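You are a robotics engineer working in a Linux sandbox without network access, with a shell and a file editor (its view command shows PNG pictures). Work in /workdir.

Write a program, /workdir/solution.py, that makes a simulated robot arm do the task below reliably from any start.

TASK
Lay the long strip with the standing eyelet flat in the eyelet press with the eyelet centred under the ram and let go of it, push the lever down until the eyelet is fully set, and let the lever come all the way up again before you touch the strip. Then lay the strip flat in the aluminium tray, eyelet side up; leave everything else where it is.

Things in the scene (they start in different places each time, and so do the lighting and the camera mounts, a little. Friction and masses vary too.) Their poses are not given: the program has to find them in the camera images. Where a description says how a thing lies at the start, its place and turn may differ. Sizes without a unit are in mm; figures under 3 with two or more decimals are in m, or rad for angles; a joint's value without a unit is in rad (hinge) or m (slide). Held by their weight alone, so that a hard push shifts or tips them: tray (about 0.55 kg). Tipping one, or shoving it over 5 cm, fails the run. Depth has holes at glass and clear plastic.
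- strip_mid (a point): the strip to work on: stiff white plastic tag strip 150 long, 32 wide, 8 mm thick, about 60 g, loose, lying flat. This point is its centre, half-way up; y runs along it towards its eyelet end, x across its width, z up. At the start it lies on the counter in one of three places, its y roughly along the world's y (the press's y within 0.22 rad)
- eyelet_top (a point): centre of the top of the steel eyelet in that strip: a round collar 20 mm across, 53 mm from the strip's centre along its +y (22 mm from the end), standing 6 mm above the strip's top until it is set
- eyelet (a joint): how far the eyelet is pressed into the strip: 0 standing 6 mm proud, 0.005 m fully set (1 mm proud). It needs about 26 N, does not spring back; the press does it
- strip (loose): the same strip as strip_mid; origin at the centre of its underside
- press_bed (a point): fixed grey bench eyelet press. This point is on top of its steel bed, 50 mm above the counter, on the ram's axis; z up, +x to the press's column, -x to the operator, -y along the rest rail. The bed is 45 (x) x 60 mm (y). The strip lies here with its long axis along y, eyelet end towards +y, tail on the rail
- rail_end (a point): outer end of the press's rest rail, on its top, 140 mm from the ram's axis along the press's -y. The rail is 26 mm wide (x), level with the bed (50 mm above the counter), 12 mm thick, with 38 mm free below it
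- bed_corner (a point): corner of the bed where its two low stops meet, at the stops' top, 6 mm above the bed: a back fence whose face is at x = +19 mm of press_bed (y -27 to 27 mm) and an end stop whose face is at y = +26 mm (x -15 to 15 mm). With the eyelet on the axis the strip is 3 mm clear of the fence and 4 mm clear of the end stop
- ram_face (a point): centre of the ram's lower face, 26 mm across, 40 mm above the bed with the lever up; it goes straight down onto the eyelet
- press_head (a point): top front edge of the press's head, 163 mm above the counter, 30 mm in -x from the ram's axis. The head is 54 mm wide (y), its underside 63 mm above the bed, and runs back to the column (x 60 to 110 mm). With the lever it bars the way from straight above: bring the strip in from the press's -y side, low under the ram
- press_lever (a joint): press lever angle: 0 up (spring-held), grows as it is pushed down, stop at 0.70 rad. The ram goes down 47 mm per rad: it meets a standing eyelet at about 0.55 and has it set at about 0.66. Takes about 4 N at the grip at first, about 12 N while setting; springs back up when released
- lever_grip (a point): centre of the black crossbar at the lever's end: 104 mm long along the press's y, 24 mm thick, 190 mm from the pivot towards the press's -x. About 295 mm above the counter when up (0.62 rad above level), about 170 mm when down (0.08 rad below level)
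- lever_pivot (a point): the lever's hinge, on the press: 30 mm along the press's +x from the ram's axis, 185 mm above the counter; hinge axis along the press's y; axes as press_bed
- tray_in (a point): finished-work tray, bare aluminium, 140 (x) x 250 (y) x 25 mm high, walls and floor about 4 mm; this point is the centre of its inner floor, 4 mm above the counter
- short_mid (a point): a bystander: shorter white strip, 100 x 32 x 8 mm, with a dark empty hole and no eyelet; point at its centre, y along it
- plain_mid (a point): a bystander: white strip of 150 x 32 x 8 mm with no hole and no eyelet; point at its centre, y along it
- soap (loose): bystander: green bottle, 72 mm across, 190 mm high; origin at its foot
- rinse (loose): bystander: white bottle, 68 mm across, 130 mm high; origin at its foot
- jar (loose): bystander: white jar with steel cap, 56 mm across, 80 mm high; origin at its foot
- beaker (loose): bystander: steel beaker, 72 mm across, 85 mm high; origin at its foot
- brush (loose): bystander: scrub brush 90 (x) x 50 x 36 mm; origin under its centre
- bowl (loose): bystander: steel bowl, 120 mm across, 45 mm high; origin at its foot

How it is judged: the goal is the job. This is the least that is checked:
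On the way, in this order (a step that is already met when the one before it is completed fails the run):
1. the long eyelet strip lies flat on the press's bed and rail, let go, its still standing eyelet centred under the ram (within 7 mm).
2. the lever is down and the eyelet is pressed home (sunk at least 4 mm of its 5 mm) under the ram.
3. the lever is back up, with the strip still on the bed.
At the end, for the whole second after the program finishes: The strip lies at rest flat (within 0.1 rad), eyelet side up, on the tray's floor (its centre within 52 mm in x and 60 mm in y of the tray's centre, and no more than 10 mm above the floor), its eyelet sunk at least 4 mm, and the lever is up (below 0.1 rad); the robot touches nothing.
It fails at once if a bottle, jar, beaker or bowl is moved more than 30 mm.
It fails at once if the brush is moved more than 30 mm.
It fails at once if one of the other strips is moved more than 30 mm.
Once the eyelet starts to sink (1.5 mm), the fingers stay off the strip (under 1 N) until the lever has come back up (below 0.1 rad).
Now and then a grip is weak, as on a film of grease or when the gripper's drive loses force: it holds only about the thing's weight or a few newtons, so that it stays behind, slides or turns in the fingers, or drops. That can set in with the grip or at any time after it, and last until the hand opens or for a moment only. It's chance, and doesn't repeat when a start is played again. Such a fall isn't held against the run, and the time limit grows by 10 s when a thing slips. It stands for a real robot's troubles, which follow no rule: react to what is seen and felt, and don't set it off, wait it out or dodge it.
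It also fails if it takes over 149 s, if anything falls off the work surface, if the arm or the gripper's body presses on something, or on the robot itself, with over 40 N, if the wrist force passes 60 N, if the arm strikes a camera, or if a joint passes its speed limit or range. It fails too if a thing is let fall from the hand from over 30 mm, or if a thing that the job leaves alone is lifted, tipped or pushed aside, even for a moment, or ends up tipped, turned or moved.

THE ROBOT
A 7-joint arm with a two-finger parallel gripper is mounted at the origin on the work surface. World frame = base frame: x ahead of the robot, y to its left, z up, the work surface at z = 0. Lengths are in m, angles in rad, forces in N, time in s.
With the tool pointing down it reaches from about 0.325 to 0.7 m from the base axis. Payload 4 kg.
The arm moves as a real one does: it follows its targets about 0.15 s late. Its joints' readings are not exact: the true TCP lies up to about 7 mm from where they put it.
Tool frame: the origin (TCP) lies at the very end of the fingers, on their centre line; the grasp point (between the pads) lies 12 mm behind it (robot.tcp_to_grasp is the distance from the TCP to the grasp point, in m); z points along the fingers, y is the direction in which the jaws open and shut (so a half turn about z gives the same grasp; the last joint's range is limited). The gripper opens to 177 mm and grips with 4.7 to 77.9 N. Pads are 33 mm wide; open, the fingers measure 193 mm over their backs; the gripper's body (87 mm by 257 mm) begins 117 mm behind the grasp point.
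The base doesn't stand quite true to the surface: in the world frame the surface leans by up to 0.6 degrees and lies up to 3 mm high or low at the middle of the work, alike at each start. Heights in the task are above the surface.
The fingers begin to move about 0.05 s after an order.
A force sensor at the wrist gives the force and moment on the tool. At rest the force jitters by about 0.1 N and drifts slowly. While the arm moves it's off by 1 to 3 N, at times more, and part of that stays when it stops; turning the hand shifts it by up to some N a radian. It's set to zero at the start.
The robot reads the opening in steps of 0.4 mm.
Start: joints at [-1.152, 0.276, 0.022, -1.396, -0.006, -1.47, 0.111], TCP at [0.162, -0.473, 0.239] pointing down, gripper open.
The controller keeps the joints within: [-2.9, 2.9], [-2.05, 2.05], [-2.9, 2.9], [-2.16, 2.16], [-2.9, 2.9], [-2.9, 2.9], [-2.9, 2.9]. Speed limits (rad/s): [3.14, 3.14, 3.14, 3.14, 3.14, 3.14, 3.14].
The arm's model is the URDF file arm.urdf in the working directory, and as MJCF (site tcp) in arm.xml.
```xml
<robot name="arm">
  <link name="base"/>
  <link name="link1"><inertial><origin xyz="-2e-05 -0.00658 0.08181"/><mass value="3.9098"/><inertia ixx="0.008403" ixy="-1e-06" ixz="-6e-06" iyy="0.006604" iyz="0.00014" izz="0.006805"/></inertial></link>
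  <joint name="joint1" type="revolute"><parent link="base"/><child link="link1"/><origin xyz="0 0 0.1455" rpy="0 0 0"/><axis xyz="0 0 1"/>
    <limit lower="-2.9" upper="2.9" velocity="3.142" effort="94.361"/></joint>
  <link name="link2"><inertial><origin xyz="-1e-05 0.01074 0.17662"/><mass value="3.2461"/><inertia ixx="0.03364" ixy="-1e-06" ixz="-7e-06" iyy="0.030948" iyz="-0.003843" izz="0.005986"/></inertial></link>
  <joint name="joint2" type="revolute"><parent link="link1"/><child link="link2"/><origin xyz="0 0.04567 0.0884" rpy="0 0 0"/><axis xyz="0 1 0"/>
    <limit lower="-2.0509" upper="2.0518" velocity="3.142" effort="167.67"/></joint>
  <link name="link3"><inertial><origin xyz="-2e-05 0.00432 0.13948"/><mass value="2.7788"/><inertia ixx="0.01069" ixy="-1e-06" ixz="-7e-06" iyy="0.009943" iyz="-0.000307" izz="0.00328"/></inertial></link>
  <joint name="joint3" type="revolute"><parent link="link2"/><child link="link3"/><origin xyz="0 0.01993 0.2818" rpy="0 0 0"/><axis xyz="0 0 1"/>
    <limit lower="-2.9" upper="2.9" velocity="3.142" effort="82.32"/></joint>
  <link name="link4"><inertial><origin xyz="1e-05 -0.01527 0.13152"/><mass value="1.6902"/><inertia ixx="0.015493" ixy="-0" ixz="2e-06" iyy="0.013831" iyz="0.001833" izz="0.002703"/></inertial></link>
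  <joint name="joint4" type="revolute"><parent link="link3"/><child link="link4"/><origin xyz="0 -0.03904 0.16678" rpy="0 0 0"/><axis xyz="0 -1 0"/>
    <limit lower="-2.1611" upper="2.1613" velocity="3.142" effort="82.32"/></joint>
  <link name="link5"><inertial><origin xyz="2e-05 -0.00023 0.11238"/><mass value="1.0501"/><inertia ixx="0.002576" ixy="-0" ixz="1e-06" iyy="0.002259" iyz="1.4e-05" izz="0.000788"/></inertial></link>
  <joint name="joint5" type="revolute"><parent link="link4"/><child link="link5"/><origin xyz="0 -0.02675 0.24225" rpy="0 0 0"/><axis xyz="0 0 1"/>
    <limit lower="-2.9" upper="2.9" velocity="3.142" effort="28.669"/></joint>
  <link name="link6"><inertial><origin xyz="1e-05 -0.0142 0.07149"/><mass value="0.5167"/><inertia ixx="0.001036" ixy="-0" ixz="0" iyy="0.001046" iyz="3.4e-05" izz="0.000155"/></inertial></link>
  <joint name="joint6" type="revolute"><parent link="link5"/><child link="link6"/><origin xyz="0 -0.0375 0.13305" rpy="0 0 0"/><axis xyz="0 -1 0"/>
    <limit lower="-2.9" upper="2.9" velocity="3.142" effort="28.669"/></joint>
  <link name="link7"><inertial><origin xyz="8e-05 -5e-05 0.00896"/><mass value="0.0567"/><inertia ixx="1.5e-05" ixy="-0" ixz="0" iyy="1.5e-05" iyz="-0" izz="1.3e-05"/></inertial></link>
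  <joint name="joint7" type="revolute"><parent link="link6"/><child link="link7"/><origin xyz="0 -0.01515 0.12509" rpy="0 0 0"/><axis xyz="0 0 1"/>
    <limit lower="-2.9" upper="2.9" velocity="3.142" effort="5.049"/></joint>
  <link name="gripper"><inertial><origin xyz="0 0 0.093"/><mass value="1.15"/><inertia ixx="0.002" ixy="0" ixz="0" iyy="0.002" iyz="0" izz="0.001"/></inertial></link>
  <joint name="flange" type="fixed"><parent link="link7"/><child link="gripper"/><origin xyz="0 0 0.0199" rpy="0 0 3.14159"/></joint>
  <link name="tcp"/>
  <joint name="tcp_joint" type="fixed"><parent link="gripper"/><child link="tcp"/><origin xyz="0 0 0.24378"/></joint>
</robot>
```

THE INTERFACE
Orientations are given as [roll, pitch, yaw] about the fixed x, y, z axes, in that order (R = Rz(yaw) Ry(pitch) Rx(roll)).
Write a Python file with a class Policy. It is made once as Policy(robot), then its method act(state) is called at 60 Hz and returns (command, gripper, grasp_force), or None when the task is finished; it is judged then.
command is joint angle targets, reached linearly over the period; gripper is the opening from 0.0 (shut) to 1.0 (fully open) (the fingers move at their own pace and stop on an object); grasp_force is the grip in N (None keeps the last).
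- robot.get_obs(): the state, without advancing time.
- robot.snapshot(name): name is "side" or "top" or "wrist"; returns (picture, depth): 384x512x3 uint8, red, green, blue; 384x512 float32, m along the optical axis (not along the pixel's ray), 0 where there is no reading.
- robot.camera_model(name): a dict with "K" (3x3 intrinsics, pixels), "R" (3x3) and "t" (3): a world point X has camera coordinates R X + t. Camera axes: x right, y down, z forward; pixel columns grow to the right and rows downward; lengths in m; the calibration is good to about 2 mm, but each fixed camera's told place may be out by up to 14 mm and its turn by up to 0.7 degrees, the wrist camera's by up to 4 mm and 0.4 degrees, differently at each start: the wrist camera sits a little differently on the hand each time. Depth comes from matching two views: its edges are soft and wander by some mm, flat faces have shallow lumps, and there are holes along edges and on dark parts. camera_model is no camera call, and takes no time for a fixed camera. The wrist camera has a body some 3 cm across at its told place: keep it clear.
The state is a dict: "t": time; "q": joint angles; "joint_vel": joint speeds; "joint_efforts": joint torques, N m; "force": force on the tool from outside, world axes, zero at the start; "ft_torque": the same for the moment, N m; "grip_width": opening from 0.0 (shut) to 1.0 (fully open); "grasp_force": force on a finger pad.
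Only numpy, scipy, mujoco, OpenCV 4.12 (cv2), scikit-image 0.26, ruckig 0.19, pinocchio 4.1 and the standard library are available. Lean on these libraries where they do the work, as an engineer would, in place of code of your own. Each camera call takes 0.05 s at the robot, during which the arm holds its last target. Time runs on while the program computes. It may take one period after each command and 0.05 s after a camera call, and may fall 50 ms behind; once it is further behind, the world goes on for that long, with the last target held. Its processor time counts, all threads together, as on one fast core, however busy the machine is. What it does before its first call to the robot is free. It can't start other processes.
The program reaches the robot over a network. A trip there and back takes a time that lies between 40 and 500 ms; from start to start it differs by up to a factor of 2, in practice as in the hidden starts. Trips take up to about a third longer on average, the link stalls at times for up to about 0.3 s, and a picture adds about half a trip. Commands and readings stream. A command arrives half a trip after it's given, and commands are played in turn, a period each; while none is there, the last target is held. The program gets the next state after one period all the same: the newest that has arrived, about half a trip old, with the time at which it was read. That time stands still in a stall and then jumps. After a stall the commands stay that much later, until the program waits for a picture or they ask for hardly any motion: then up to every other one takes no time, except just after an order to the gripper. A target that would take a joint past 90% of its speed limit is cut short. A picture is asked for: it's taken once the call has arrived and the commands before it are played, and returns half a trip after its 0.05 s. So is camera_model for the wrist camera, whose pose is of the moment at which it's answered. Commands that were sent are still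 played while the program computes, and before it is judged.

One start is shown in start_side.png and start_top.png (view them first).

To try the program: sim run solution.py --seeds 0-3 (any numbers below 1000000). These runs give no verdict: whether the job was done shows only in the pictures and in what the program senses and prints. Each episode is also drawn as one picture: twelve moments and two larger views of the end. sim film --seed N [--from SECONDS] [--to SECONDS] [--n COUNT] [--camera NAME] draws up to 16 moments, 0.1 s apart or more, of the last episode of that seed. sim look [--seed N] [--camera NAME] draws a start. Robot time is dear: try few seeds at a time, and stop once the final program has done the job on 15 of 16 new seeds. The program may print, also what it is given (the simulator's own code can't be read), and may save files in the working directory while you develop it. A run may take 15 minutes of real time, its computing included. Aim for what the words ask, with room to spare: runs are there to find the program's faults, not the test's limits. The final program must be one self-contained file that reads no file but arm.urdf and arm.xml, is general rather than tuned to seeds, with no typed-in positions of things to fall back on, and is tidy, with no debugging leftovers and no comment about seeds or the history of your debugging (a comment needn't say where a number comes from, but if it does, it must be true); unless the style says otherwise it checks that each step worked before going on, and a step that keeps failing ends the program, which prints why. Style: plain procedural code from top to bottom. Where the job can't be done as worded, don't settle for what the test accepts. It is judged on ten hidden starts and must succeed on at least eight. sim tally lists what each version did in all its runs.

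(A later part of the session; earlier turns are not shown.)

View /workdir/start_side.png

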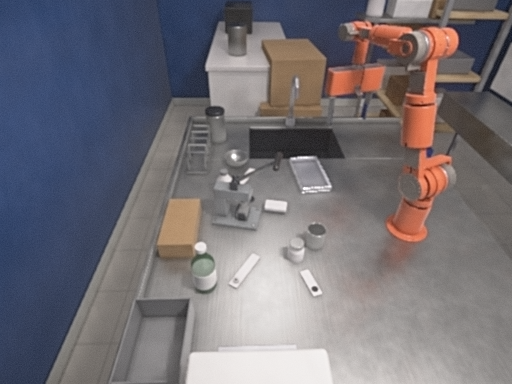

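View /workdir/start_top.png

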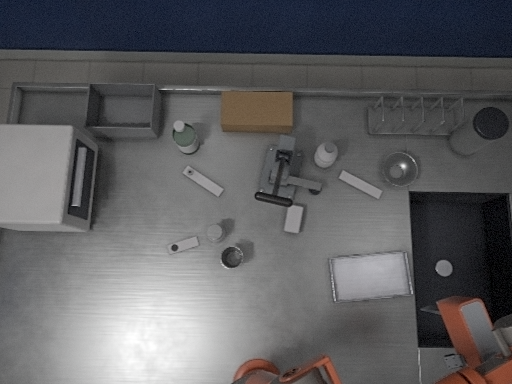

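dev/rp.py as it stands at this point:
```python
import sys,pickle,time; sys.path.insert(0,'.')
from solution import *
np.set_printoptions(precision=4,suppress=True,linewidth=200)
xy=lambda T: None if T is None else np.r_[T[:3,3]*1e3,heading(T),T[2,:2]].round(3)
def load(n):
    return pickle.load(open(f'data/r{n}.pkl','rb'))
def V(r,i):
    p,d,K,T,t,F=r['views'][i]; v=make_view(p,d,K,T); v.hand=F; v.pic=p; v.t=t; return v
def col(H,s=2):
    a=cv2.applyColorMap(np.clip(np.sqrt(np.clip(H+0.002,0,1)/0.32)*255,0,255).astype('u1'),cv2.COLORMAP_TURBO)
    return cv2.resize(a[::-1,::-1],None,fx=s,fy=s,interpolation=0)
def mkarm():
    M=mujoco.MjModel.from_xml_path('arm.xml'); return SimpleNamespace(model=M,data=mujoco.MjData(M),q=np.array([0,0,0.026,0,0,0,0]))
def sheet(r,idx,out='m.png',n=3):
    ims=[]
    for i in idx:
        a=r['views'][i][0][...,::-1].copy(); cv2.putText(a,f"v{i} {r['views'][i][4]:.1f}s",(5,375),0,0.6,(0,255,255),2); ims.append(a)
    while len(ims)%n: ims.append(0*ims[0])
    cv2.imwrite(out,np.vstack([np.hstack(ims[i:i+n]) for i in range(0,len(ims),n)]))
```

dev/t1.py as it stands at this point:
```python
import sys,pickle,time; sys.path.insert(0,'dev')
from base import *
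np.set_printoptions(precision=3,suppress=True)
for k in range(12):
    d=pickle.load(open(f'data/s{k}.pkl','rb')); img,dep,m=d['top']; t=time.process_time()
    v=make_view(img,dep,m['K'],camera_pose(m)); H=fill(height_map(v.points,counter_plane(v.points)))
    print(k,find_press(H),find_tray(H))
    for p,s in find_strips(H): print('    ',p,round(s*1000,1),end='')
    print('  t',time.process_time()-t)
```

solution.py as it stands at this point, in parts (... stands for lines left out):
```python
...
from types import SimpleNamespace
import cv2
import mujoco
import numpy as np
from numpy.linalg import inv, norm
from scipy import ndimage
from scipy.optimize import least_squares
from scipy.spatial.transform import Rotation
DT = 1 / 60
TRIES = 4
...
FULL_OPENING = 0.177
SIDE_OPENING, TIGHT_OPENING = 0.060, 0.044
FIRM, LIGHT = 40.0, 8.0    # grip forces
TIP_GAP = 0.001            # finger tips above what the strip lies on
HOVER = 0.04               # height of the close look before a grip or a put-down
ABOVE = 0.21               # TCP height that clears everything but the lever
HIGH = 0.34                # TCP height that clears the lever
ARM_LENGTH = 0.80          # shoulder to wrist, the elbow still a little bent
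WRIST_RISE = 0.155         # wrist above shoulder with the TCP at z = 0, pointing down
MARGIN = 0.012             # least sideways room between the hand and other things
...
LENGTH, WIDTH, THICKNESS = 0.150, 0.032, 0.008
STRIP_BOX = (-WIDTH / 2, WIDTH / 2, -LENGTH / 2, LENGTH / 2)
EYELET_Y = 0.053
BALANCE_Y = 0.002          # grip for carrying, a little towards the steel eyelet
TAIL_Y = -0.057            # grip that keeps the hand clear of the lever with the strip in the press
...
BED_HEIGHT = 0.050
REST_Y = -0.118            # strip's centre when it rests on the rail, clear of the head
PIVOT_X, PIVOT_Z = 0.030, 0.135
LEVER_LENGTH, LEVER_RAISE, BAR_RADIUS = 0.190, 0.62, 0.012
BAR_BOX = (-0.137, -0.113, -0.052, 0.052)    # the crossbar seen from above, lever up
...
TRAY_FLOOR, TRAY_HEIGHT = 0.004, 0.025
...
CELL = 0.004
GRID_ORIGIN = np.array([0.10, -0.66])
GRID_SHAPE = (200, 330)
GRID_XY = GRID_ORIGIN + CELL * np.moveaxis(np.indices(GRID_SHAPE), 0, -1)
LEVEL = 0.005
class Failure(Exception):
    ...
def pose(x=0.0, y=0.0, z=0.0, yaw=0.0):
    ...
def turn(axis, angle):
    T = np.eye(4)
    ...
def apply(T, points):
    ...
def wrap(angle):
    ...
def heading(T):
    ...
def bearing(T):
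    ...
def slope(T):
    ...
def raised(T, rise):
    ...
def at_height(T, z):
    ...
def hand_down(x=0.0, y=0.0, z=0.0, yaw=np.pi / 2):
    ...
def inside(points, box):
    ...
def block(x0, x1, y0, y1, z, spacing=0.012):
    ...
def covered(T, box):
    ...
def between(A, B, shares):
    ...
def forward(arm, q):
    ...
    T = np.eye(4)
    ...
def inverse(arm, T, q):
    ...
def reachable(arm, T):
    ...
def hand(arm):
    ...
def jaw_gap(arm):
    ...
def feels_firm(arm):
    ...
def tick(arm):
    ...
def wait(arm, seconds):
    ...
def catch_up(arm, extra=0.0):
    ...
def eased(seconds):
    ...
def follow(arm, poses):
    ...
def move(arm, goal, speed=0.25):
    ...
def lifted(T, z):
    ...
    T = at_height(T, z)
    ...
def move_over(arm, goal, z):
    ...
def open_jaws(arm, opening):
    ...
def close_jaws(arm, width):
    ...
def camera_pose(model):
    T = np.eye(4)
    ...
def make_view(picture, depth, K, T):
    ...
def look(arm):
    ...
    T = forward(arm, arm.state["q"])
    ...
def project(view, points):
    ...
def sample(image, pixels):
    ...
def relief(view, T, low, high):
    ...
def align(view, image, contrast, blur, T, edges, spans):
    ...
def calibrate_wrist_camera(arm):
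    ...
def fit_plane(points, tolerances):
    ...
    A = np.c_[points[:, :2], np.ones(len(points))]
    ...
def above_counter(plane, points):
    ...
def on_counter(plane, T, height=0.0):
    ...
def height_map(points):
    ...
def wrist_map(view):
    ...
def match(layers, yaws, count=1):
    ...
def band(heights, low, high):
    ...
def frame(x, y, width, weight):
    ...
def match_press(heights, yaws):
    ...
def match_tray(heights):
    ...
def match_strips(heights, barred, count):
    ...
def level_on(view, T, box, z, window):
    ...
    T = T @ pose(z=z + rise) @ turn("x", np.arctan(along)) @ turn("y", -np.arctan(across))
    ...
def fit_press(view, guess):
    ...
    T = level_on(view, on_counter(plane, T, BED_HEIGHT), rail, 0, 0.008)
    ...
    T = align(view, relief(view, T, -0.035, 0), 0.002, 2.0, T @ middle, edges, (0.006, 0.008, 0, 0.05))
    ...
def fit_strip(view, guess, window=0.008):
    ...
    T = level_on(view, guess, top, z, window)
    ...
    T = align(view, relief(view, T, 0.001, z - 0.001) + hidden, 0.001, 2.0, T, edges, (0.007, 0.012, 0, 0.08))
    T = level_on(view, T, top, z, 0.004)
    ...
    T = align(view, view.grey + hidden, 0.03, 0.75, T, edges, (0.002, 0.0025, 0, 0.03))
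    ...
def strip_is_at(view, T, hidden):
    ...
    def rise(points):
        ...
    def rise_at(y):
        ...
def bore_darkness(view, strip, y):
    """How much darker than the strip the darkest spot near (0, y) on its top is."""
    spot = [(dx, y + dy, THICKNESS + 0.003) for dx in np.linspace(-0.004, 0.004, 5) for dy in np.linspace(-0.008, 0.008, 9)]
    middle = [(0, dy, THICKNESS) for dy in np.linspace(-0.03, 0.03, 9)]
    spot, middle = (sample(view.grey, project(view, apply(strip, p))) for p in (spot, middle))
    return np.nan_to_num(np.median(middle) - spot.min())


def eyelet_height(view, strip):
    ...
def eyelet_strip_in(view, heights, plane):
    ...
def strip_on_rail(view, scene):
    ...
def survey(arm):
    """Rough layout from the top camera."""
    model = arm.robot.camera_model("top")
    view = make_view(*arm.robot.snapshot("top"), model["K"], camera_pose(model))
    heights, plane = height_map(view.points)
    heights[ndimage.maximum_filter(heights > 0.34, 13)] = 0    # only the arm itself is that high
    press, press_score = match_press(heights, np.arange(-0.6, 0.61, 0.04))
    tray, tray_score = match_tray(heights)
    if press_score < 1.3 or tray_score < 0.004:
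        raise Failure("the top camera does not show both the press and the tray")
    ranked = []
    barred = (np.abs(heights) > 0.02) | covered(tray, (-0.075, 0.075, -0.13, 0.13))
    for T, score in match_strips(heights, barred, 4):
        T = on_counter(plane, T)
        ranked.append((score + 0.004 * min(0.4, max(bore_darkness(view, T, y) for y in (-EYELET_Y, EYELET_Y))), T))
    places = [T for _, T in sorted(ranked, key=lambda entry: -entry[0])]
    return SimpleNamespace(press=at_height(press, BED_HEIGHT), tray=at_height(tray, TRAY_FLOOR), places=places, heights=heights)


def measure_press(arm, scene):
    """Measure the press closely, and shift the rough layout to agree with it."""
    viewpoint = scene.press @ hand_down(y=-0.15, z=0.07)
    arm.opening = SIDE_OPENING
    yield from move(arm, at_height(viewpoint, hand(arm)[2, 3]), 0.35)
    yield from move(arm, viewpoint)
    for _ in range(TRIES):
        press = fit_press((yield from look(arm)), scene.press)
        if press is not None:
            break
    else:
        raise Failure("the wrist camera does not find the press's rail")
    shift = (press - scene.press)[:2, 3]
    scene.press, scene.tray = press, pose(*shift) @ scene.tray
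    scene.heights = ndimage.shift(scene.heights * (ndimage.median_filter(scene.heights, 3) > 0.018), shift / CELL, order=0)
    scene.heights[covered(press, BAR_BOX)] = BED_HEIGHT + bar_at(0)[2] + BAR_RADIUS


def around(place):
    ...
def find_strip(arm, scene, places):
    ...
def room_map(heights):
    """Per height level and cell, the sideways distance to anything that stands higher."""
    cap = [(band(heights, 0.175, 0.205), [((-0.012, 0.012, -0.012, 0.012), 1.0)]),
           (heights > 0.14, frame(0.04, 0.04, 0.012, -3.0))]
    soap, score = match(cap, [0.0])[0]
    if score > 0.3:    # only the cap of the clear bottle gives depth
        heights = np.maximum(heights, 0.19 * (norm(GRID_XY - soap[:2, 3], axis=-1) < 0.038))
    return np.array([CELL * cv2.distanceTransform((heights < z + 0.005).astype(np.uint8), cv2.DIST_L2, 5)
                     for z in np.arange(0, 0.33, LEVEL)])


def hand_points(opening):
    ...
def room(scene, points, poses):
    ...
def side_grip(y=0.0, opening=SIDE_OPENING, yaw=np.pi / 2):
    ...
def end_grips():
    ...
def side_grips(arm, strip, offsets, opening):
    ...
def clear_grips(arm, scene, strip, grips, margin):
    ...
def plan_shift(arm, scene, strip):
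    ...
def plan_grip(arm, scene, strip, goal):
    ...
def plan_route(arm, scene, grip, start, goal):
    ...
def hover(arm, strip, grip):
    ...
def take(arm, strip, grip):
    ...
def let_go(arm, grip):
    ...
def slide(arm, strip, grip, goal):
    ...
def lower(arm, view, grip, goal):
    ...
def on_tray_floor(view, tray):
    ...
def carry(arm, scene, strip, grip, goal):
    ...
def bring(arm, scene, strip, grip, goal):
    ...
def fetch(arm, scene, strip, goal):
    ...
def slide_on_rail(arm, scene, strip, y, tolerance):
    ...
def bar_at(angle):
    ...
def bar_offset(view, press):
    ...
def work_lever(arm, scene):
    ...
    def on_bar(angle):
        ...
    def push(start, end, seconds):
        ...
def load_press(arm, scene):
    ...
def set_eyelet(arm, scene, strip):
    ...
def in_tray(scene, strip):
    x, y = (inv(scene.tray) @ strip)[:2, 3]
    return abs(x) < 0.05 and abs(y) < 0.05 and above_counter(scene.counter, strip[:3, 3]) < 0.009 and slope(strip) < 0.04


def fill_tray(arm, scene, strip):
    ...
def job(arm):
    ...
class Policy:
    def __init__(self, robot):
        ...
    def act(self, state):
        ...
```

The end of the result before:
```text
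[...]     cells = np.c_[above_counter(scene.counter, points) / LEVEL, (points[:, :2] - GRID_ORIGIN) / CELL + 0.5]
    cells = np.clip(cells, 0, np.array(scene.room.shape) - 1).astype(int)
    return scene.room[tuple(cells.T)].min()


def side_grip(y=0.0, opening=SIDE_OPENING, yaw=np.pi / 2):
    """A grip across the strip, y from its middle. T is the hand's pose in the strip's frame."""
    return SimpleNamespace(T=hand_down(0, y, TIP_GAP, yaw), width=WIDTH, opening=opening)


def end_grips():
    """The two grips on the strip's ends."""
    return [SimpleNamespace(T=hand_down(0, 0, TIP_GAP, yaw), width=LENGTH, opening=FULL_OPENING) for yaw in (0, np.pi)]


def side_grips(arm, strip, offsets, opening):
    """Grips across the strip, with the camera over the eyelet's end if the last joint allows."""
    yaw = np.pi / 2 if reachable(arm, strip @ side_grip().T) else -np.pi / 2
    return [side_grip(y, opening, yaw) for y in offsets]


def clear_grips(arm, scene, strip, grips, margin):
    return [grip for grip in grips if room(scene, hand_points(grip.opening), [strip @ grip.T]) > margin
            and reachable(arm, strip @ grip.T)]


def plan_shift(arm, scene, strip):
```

```bash
cd /workdir; python - <<'E'
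s=open('solution.py').read()
def rep(a,b,n=1):
    global s
    assert s.count(a)==n,(s.count(a),a)
    s=s.replace(a,b)
rep("spot = [(dx, y + dy, THICKNESS + 0.003) for dx in np.linspace(-0.004, 0.004, 5) for dy in np.linspace(-0.008, 0.008, 9)]","spot = block(-0.004, 0.004, y - 0.008, y + 0.008, THICKNESS + 0.003, spacing=0.002)")
rep("    return SimpleNamespace(press=at_height(press, BED_HEIGHT), tray=at_height(tray, TRAY_FLOOR), places=places, heights=heights)","    return SimpleNamespace(press=at_height(press, BED_HEIGHT), tray=at_height(tray, TRAY_FLOOR),\n                           places=places, heights=heights)")
rep("    scene.heights = ndimage.shift(scene.heights * (ndimage.median_filter(scene.heights, 3) > 0.018), shift / CELL, order=0)","    above_noise = ndimage.median_filter(scene.heights, 3) > 0.018\n    scene.heights = ndimage.shift(scene.heights * above_noise, shift / CELL, order=0)")
rep('''    return abs(x) < 0.05 and abs(y) < 0.05 and above_counter(scene.counter, strip[:3, 3]) < 0.009 and slope(strip) < 0.04''','''    on_floor = above_counter(scene.counter, strip[:3, 3]) < TRAY_FLOOR + 0.005 and slope(strip) < 0.04
    return on_floor and abs(x) < 0.05 and abs(y) < 0.05''')
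open('solution.py','w').write(s)
E
cat > dev/t9.py <<'E'
import sys; sys.path.insert(0,'dev')
from rp import *
def soap(h):
    cap = [(band(h, 0.175, 0.205), [((-0.012, 0.012, -0.012, 0.012), 1.0)]),(h > 0.14, frame(0.04, 0.04, 0.012, -3.0))]
    return [(T[:2,3].round(3).tolist(),round(s,2)) for T,s in match(cap,[0.0],2)]
for k in range(12):
    d=pickle.load(open(f'data/s{k}.pkl','rb')); img,dep,m=d['top']; H,_=height_map(make_view(img,dep,m['K'],camera_pose(m)).points)
    H[ndimage.maximum_filter(H > 0.34, 13)] = 0
    print(k,soap(H),round(match_press(H,np.arange(-.6,.61,.04))[1],2),round(match_tray(H)[1],4))
for n in range(2,13):
    r=load(n); sc=r['scene']; H,pl=wrist_map(V(r,3)); ft=(H==0)|(sc.heights>0.06)
    Hp,_=wrist_map(V(r,2)); Hp[norm(GRID_XY-apply(sc.press,(0,-.08,0))[:2],axis=-1)>0.13]=0
    print('r',n,soap(np.maximum(H,sc.heights*ft)),soap(H)[0],soap(sc.heights)[0],round(match_press(Hp*(Hp<.1),[heading(sc.press)])[1],2))
E
python dev/t9.py | sed 's/np.float64//g'
```

```text
0 [([0.768, 0.28], (0.91)), ([0.792, -0.66], (0.25))] 2.38 0.0076
1 [([0.708, 0.3], (0.94)), ([0.784, -0.648], (0.83))] 2.46 0.0075
2 [([0.756, 0.248], (1.0)), ([0.804, -0.652], (0.71))] 2.4 0.0067
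3 [([0.716, 0.22], (1.0)), ([0.804, -0.66], (0.14))] 2.28 0.0084
4 [([0.684, 0.256], (1.0)), ([0.78, -0.652], (0.56))] 2.35 0.0074
5 [([0.732, 0.312], (1.0)), ([0.792, -0.66], (0.32))] 2.34 0.0081
6 [([0.74, 0.28], (1.0)), ([0.796, -0.66], (0.31))] 2.33 0.0082
7 [([0.692, 0.292], (0.99)), ([0.796, -0.66], (0.47))] 2.37 0.0085
8 [([0.696, 0.276], (0.93)), ([0.792, -0.66], (0.25))] 2.27 0.0065
9 [([0.708, 0.316], (1.0)), ([0.804, -0.652], (0.59))] 2.32 0.0065
10 [([0.7, 0.24], (1.0)), ([0.78, -0.652], (0.53))] 2.32 0.0081
11 [([0.724, 0.228], (1.0)), ([0.784, -0.66], (0.36))] 2.44 0.0074
r 2 [([0.692, 0.288], (1.0)), ([0.792, -0.66], (0.38))] ([0.1, -0.66], (0.0)) ([0.692, 0.288], (1.0)) 0.98
r 3 [([0.748, 0.276], (1.0)), ([0.8, -0.66], (0.17))] ([0.748, 0.276], (1.0)) ([0.736, 0.272], (1.0)) 0.98
r 4 [([0.756, 0.236], (0.95)), ([0.796, -0.66], (0.39))] ([0.76, 0.24], (0.99)) ([0.74, 0.24], (1.0)) 0.99
r 5 [([0.752, 0.268], (1.0)), ([0.156, -0.532], (0.08))] ([0.1, -0.66], (0.0)) ([0.752, 0.268], (1.0)) 0.98
r 6 [([0.716, 0.276], (1.0)), ([0.796, -0.66], (0.22))] ([0.652, 0.58], (0.0)) ([0.716, 0.276], (1.0)) 0.98
r 7 [([0.712, 0.224], (1.0)), ([0.176, -0.524], (0.03))] ([0.58, -0.396], (0.0)) ([0.712, 0.224], (1.0)) 0.98
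r 8 [([0.692, 0.24], (1.0)), ([0.768, -0.66], (0.08))] ([0.688, 0.24], (0.67)) ([0.692, 0.24], (1.0)) 0.98
r 9 [([0.744, 0.308], (0.95)), ([0.796, -0.66], (0.19))] ([0.744, 0.308], (0.95)) ([0.732, 0.304], (0.95)) 0.98
r 10 [([0.696, 0.224], (1.0)), ([0.78, -0.66], (0.19))] ([0.688, 0.224], (0.17)) ([0.696, 0.224], (1.0)) 0.98
r 11 [([0.696, 0.224], (1.0)), ([0.78, -0.66], (0.19))] ([0.688, 0.228], (0.28)) ([0.696, 0.224], (1.0)) 0.97
r 12 [([0.696, 0.272], (0.97)), ([0.792, -0.66], (0.06))] ([0.692, 0.28], (0.92)) ([0.696, 0.272], (0.96)) 0.97
```

```bash
cd /workdir; python - <<'E'
s=open('solution.py').read()
def rep(a,b,n=1):
    global s
    assert s.count(a)==n,(s.count(a),a)
    s=s.replace(a,b)
rep("[((-0.012, 0.012, -0.012, 0.012), 1.0)]","[((-0.016, 0.016, -0.016, 0.016), 1.0)]")
rep('''    soap, score = match(cap, [0.0])[0]
    if score > 0.3:    # only the cap of the clear bottle gives depth
        heights = np.maximum(heights, 0.19 * (norm(GRID_XY - soap[:2, 3], axis=-1) < 0.038))
''','''    for T, score in match(cap, [0.0], 3):
        if score > 0.3:    # the soap bottle is clear, so its body is filled in around its cap
            heights = np.maximum(heights, 0.19 * (norm(GRID_XY - T[:2, 3], axis=-1) < 0.044))
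''')
open('solution.py','w').write(s)
E
sed -i 's/-0.012, 0.012, -0.012, 0.012/-0.016, 0.016, -0.016, 0.016/' dev/t9.py; python dev/t9.py | sed 's/np.float64//g' | cut -c1-110;  sim run solution.py --seeds 100-103
```

```text
0 [([0.764, 0.276], (0.81)), ([0.796, -0.66], (0.19))] 2.38 0.0076
1 [([0.704, 0.3], (0.88)), ([0.788, -0.648], (0.71))] 2.46 0.0075
2 [([0.756, 0.248], (0.95)), ([0.808, -0.656], (0.52))] 2.4 0.0067
3 [([0.716, 0.22], (0.95)), ([0.8, -0.66], (0.08))] 2.28 0.0084
4 [([0.688, 0.252], (0.96)), ([0.78, -0.656], (0.4))] 2.35 0.0074
5 [([0.732, 0.312], (0.92)), ([0.792, -0.66], (0.22))] 2.34 0.0081
6 [([0.74, 0.28], (0.94)), ([0.796, -0.66], (0.2))] 2.33 0.0082
7 [([0.692, 0.292], (0.93)), ([0.796, -0.66], (0.33))] 2.37 0.0085
8 [([0.696, 0.272], (0.79)), ([0.788, -0.66], (0.16))] 2.27 0.0065
9 [([0.712, 0.316], (0.92)), ([0.8, -0.656], (0.43))] 2.32 0.0065
10 [([0.7, 0.24], (0.98)), ([0.784, -0.656], (0.39))] 2.32 0.0081
11 [([0.728, 0.228], (0.97)), ([0.78, -0.66], (0.26))] 2.44 0.0074
r 2 [([0.688, 0.284], (0.92)), ([0.792, -0.66], (0.25))] ([0.1, -0.66], (0.0)) ([0.688, 0.284], (0.92)) 0.98
r 3 [([0.748, 0.276], (0.96)), ([0.8, -0.66], (0.11))] ([0.748, 0.276], (0.96)) ([0.736, 0.276], (0.95)) 0.98
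r 4 [([0.756, 0.24], (0.93)), ([0.792, -0.66], (0.28))] ([0.756, 0.24], (0.92)) ([0.74, 0.236], (0.93)) 0.99
r 5 [([0.752, 0.268], (0.94)), ([0.156, -0.536], (0.05))] ([0.1, -0.66], (0.0)) ([0.752, 0.268], (0.94)) 0.98
r 6 [([0.712, 0.276], (0.94)), ([0.796, -0.66], (0.16))] ([0.652, 0.58], (0.0)) ([0.712, 0.276], (0.94)) 0.98
r 7 [([0.712, 0.22], (0.95)), ([0.172, -0.528], (0.02))] ([0.576, -0.168], (0.0)) ([0.712, 0.22], (0.95)) 0.98
r 8 [([0.688, 0.24], (0.96)), ([0.764, -0.66], (0.05))] ([0.688, 0.236], (0.42)) ([0.688, 0.24], (0.96)) 0.98
r 9 [([0.74, 0.308], (0.9)), ([0.796, -0.66], (0.13))] ([0.74, 0.308], (0.88)) ([0.732, 0.304], (0.87)) 0.98
r 10 [([0.7, 0.224], (0.95)), ([0.784, -0.66], (0.14))] ([0.684, 0.236], (0.09)) ([0.7, 0.224], (0.95)) 0.98
r 11 [([0.7, 0.224], (0.95)), ([0.784, -0.66], (0.14))] ([0.684, 0.224], (0.16)) ([0.7, 0.224], (0.95)) 0.97
r 12 [([0.696, 0.276], (0.87)), ([0.788, -0.66], (0.03))] ([0.692, 0.28], (0.75)) ([0.696, 0.272], (0.84)) 0.9
seed 100: ran (85.12 s, 1.43 s of it while the program computed)
  peaks (forces smoothed over 0.04 s; joint_speed as a share of its limit): {'wrist_N': 20.38, 'joint_speed': 0.57}
  printed:
    the eyelet lies 0.8 mm from the ram's axis
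    the eyelet stands 0.9 mm proud
    poor grip: 32 mm, 2 N
    done: the strip lies in the tray with its eyelet set
seed 101: ran (43.59 s, 2.23 s of it while the program computed)
  peaks (forces smoothed over 0.04 s; joint_speed as a share of its limit): {'wrist_N': 26.54, 'joint_speed': 0.48}
  printed:
    the strip may have turned in the fingers; letting its support level it
    stopped: the eyelet strip is not to be seen, eyelet side up, where it should be
seed 102: ran (87.63 s, 1.47 s of it while the program computed)
  peaks (forces smoothed over 0.04 s; joint_speed as a share of its limit): {'wrist_N': 17.47, 'joint_speed': 0.57}
  printed:
    poor grip: 32 mm, 9 N
    the eyelet lies 0.3 mm from the ram's axis
    the eyelet stands 0.9 mm proud
    poor grip: 32 mm, 2 N
    done: the strip lies in the tray with its eyelet set
seed 103: ran (89.83 s, 1.75 s of it while the program computed)
  peaks (forces smoothed over 0.04 s; joint_speed as a share of its limit): {'wrist_N': 23.36, 'joint_speed': 0.56}
  printed:
    the eyelet lies 0.1 mm from the ram's axis
    the eyelet stands 0.9 mm proud
    done: the strip lies in the tray with its eyelet set
seed 100 drawn, picture: /workdir/pics/film_32_100.png
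seed 101 drawn, picture: /workdir/pics/film_32_101.png
seed 102 drawn, picture: /workdir/pics/film_32_102.png
seed 103 drawn, picture: /workdir/pics/film_32_103.png
4 run
```

```bash
cd /workdir; sim film --seed 101 --from 16 --to 31 --n 16 --camera wrist
```

View /workdir/pics/film_32_101.png

```text
picture: /workdir/pics/part_1_101.png
```

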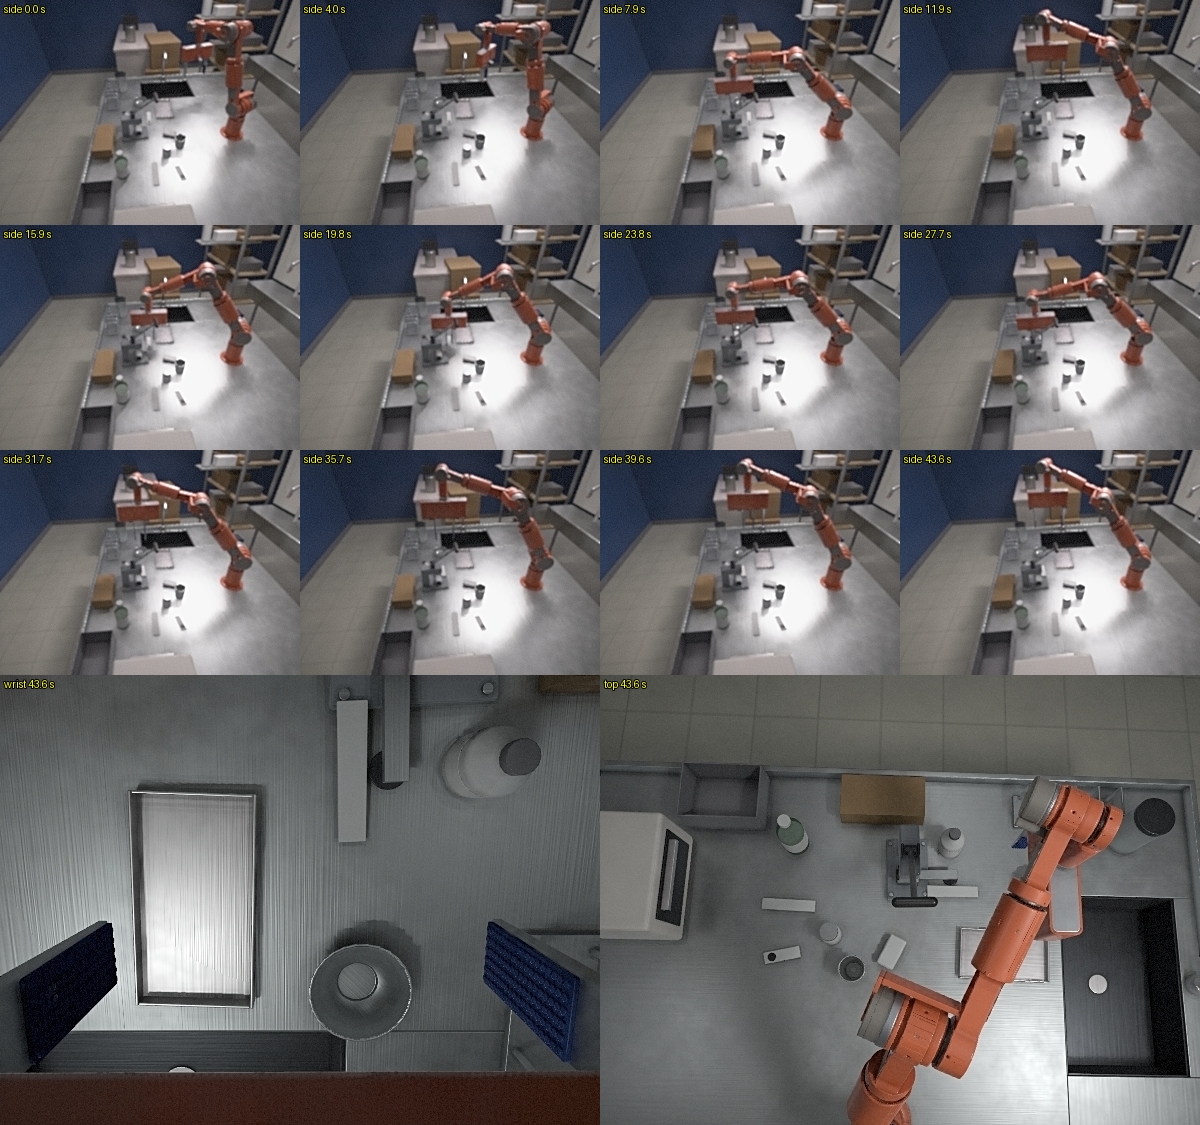

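View /workdir/pics/part_1_101.png

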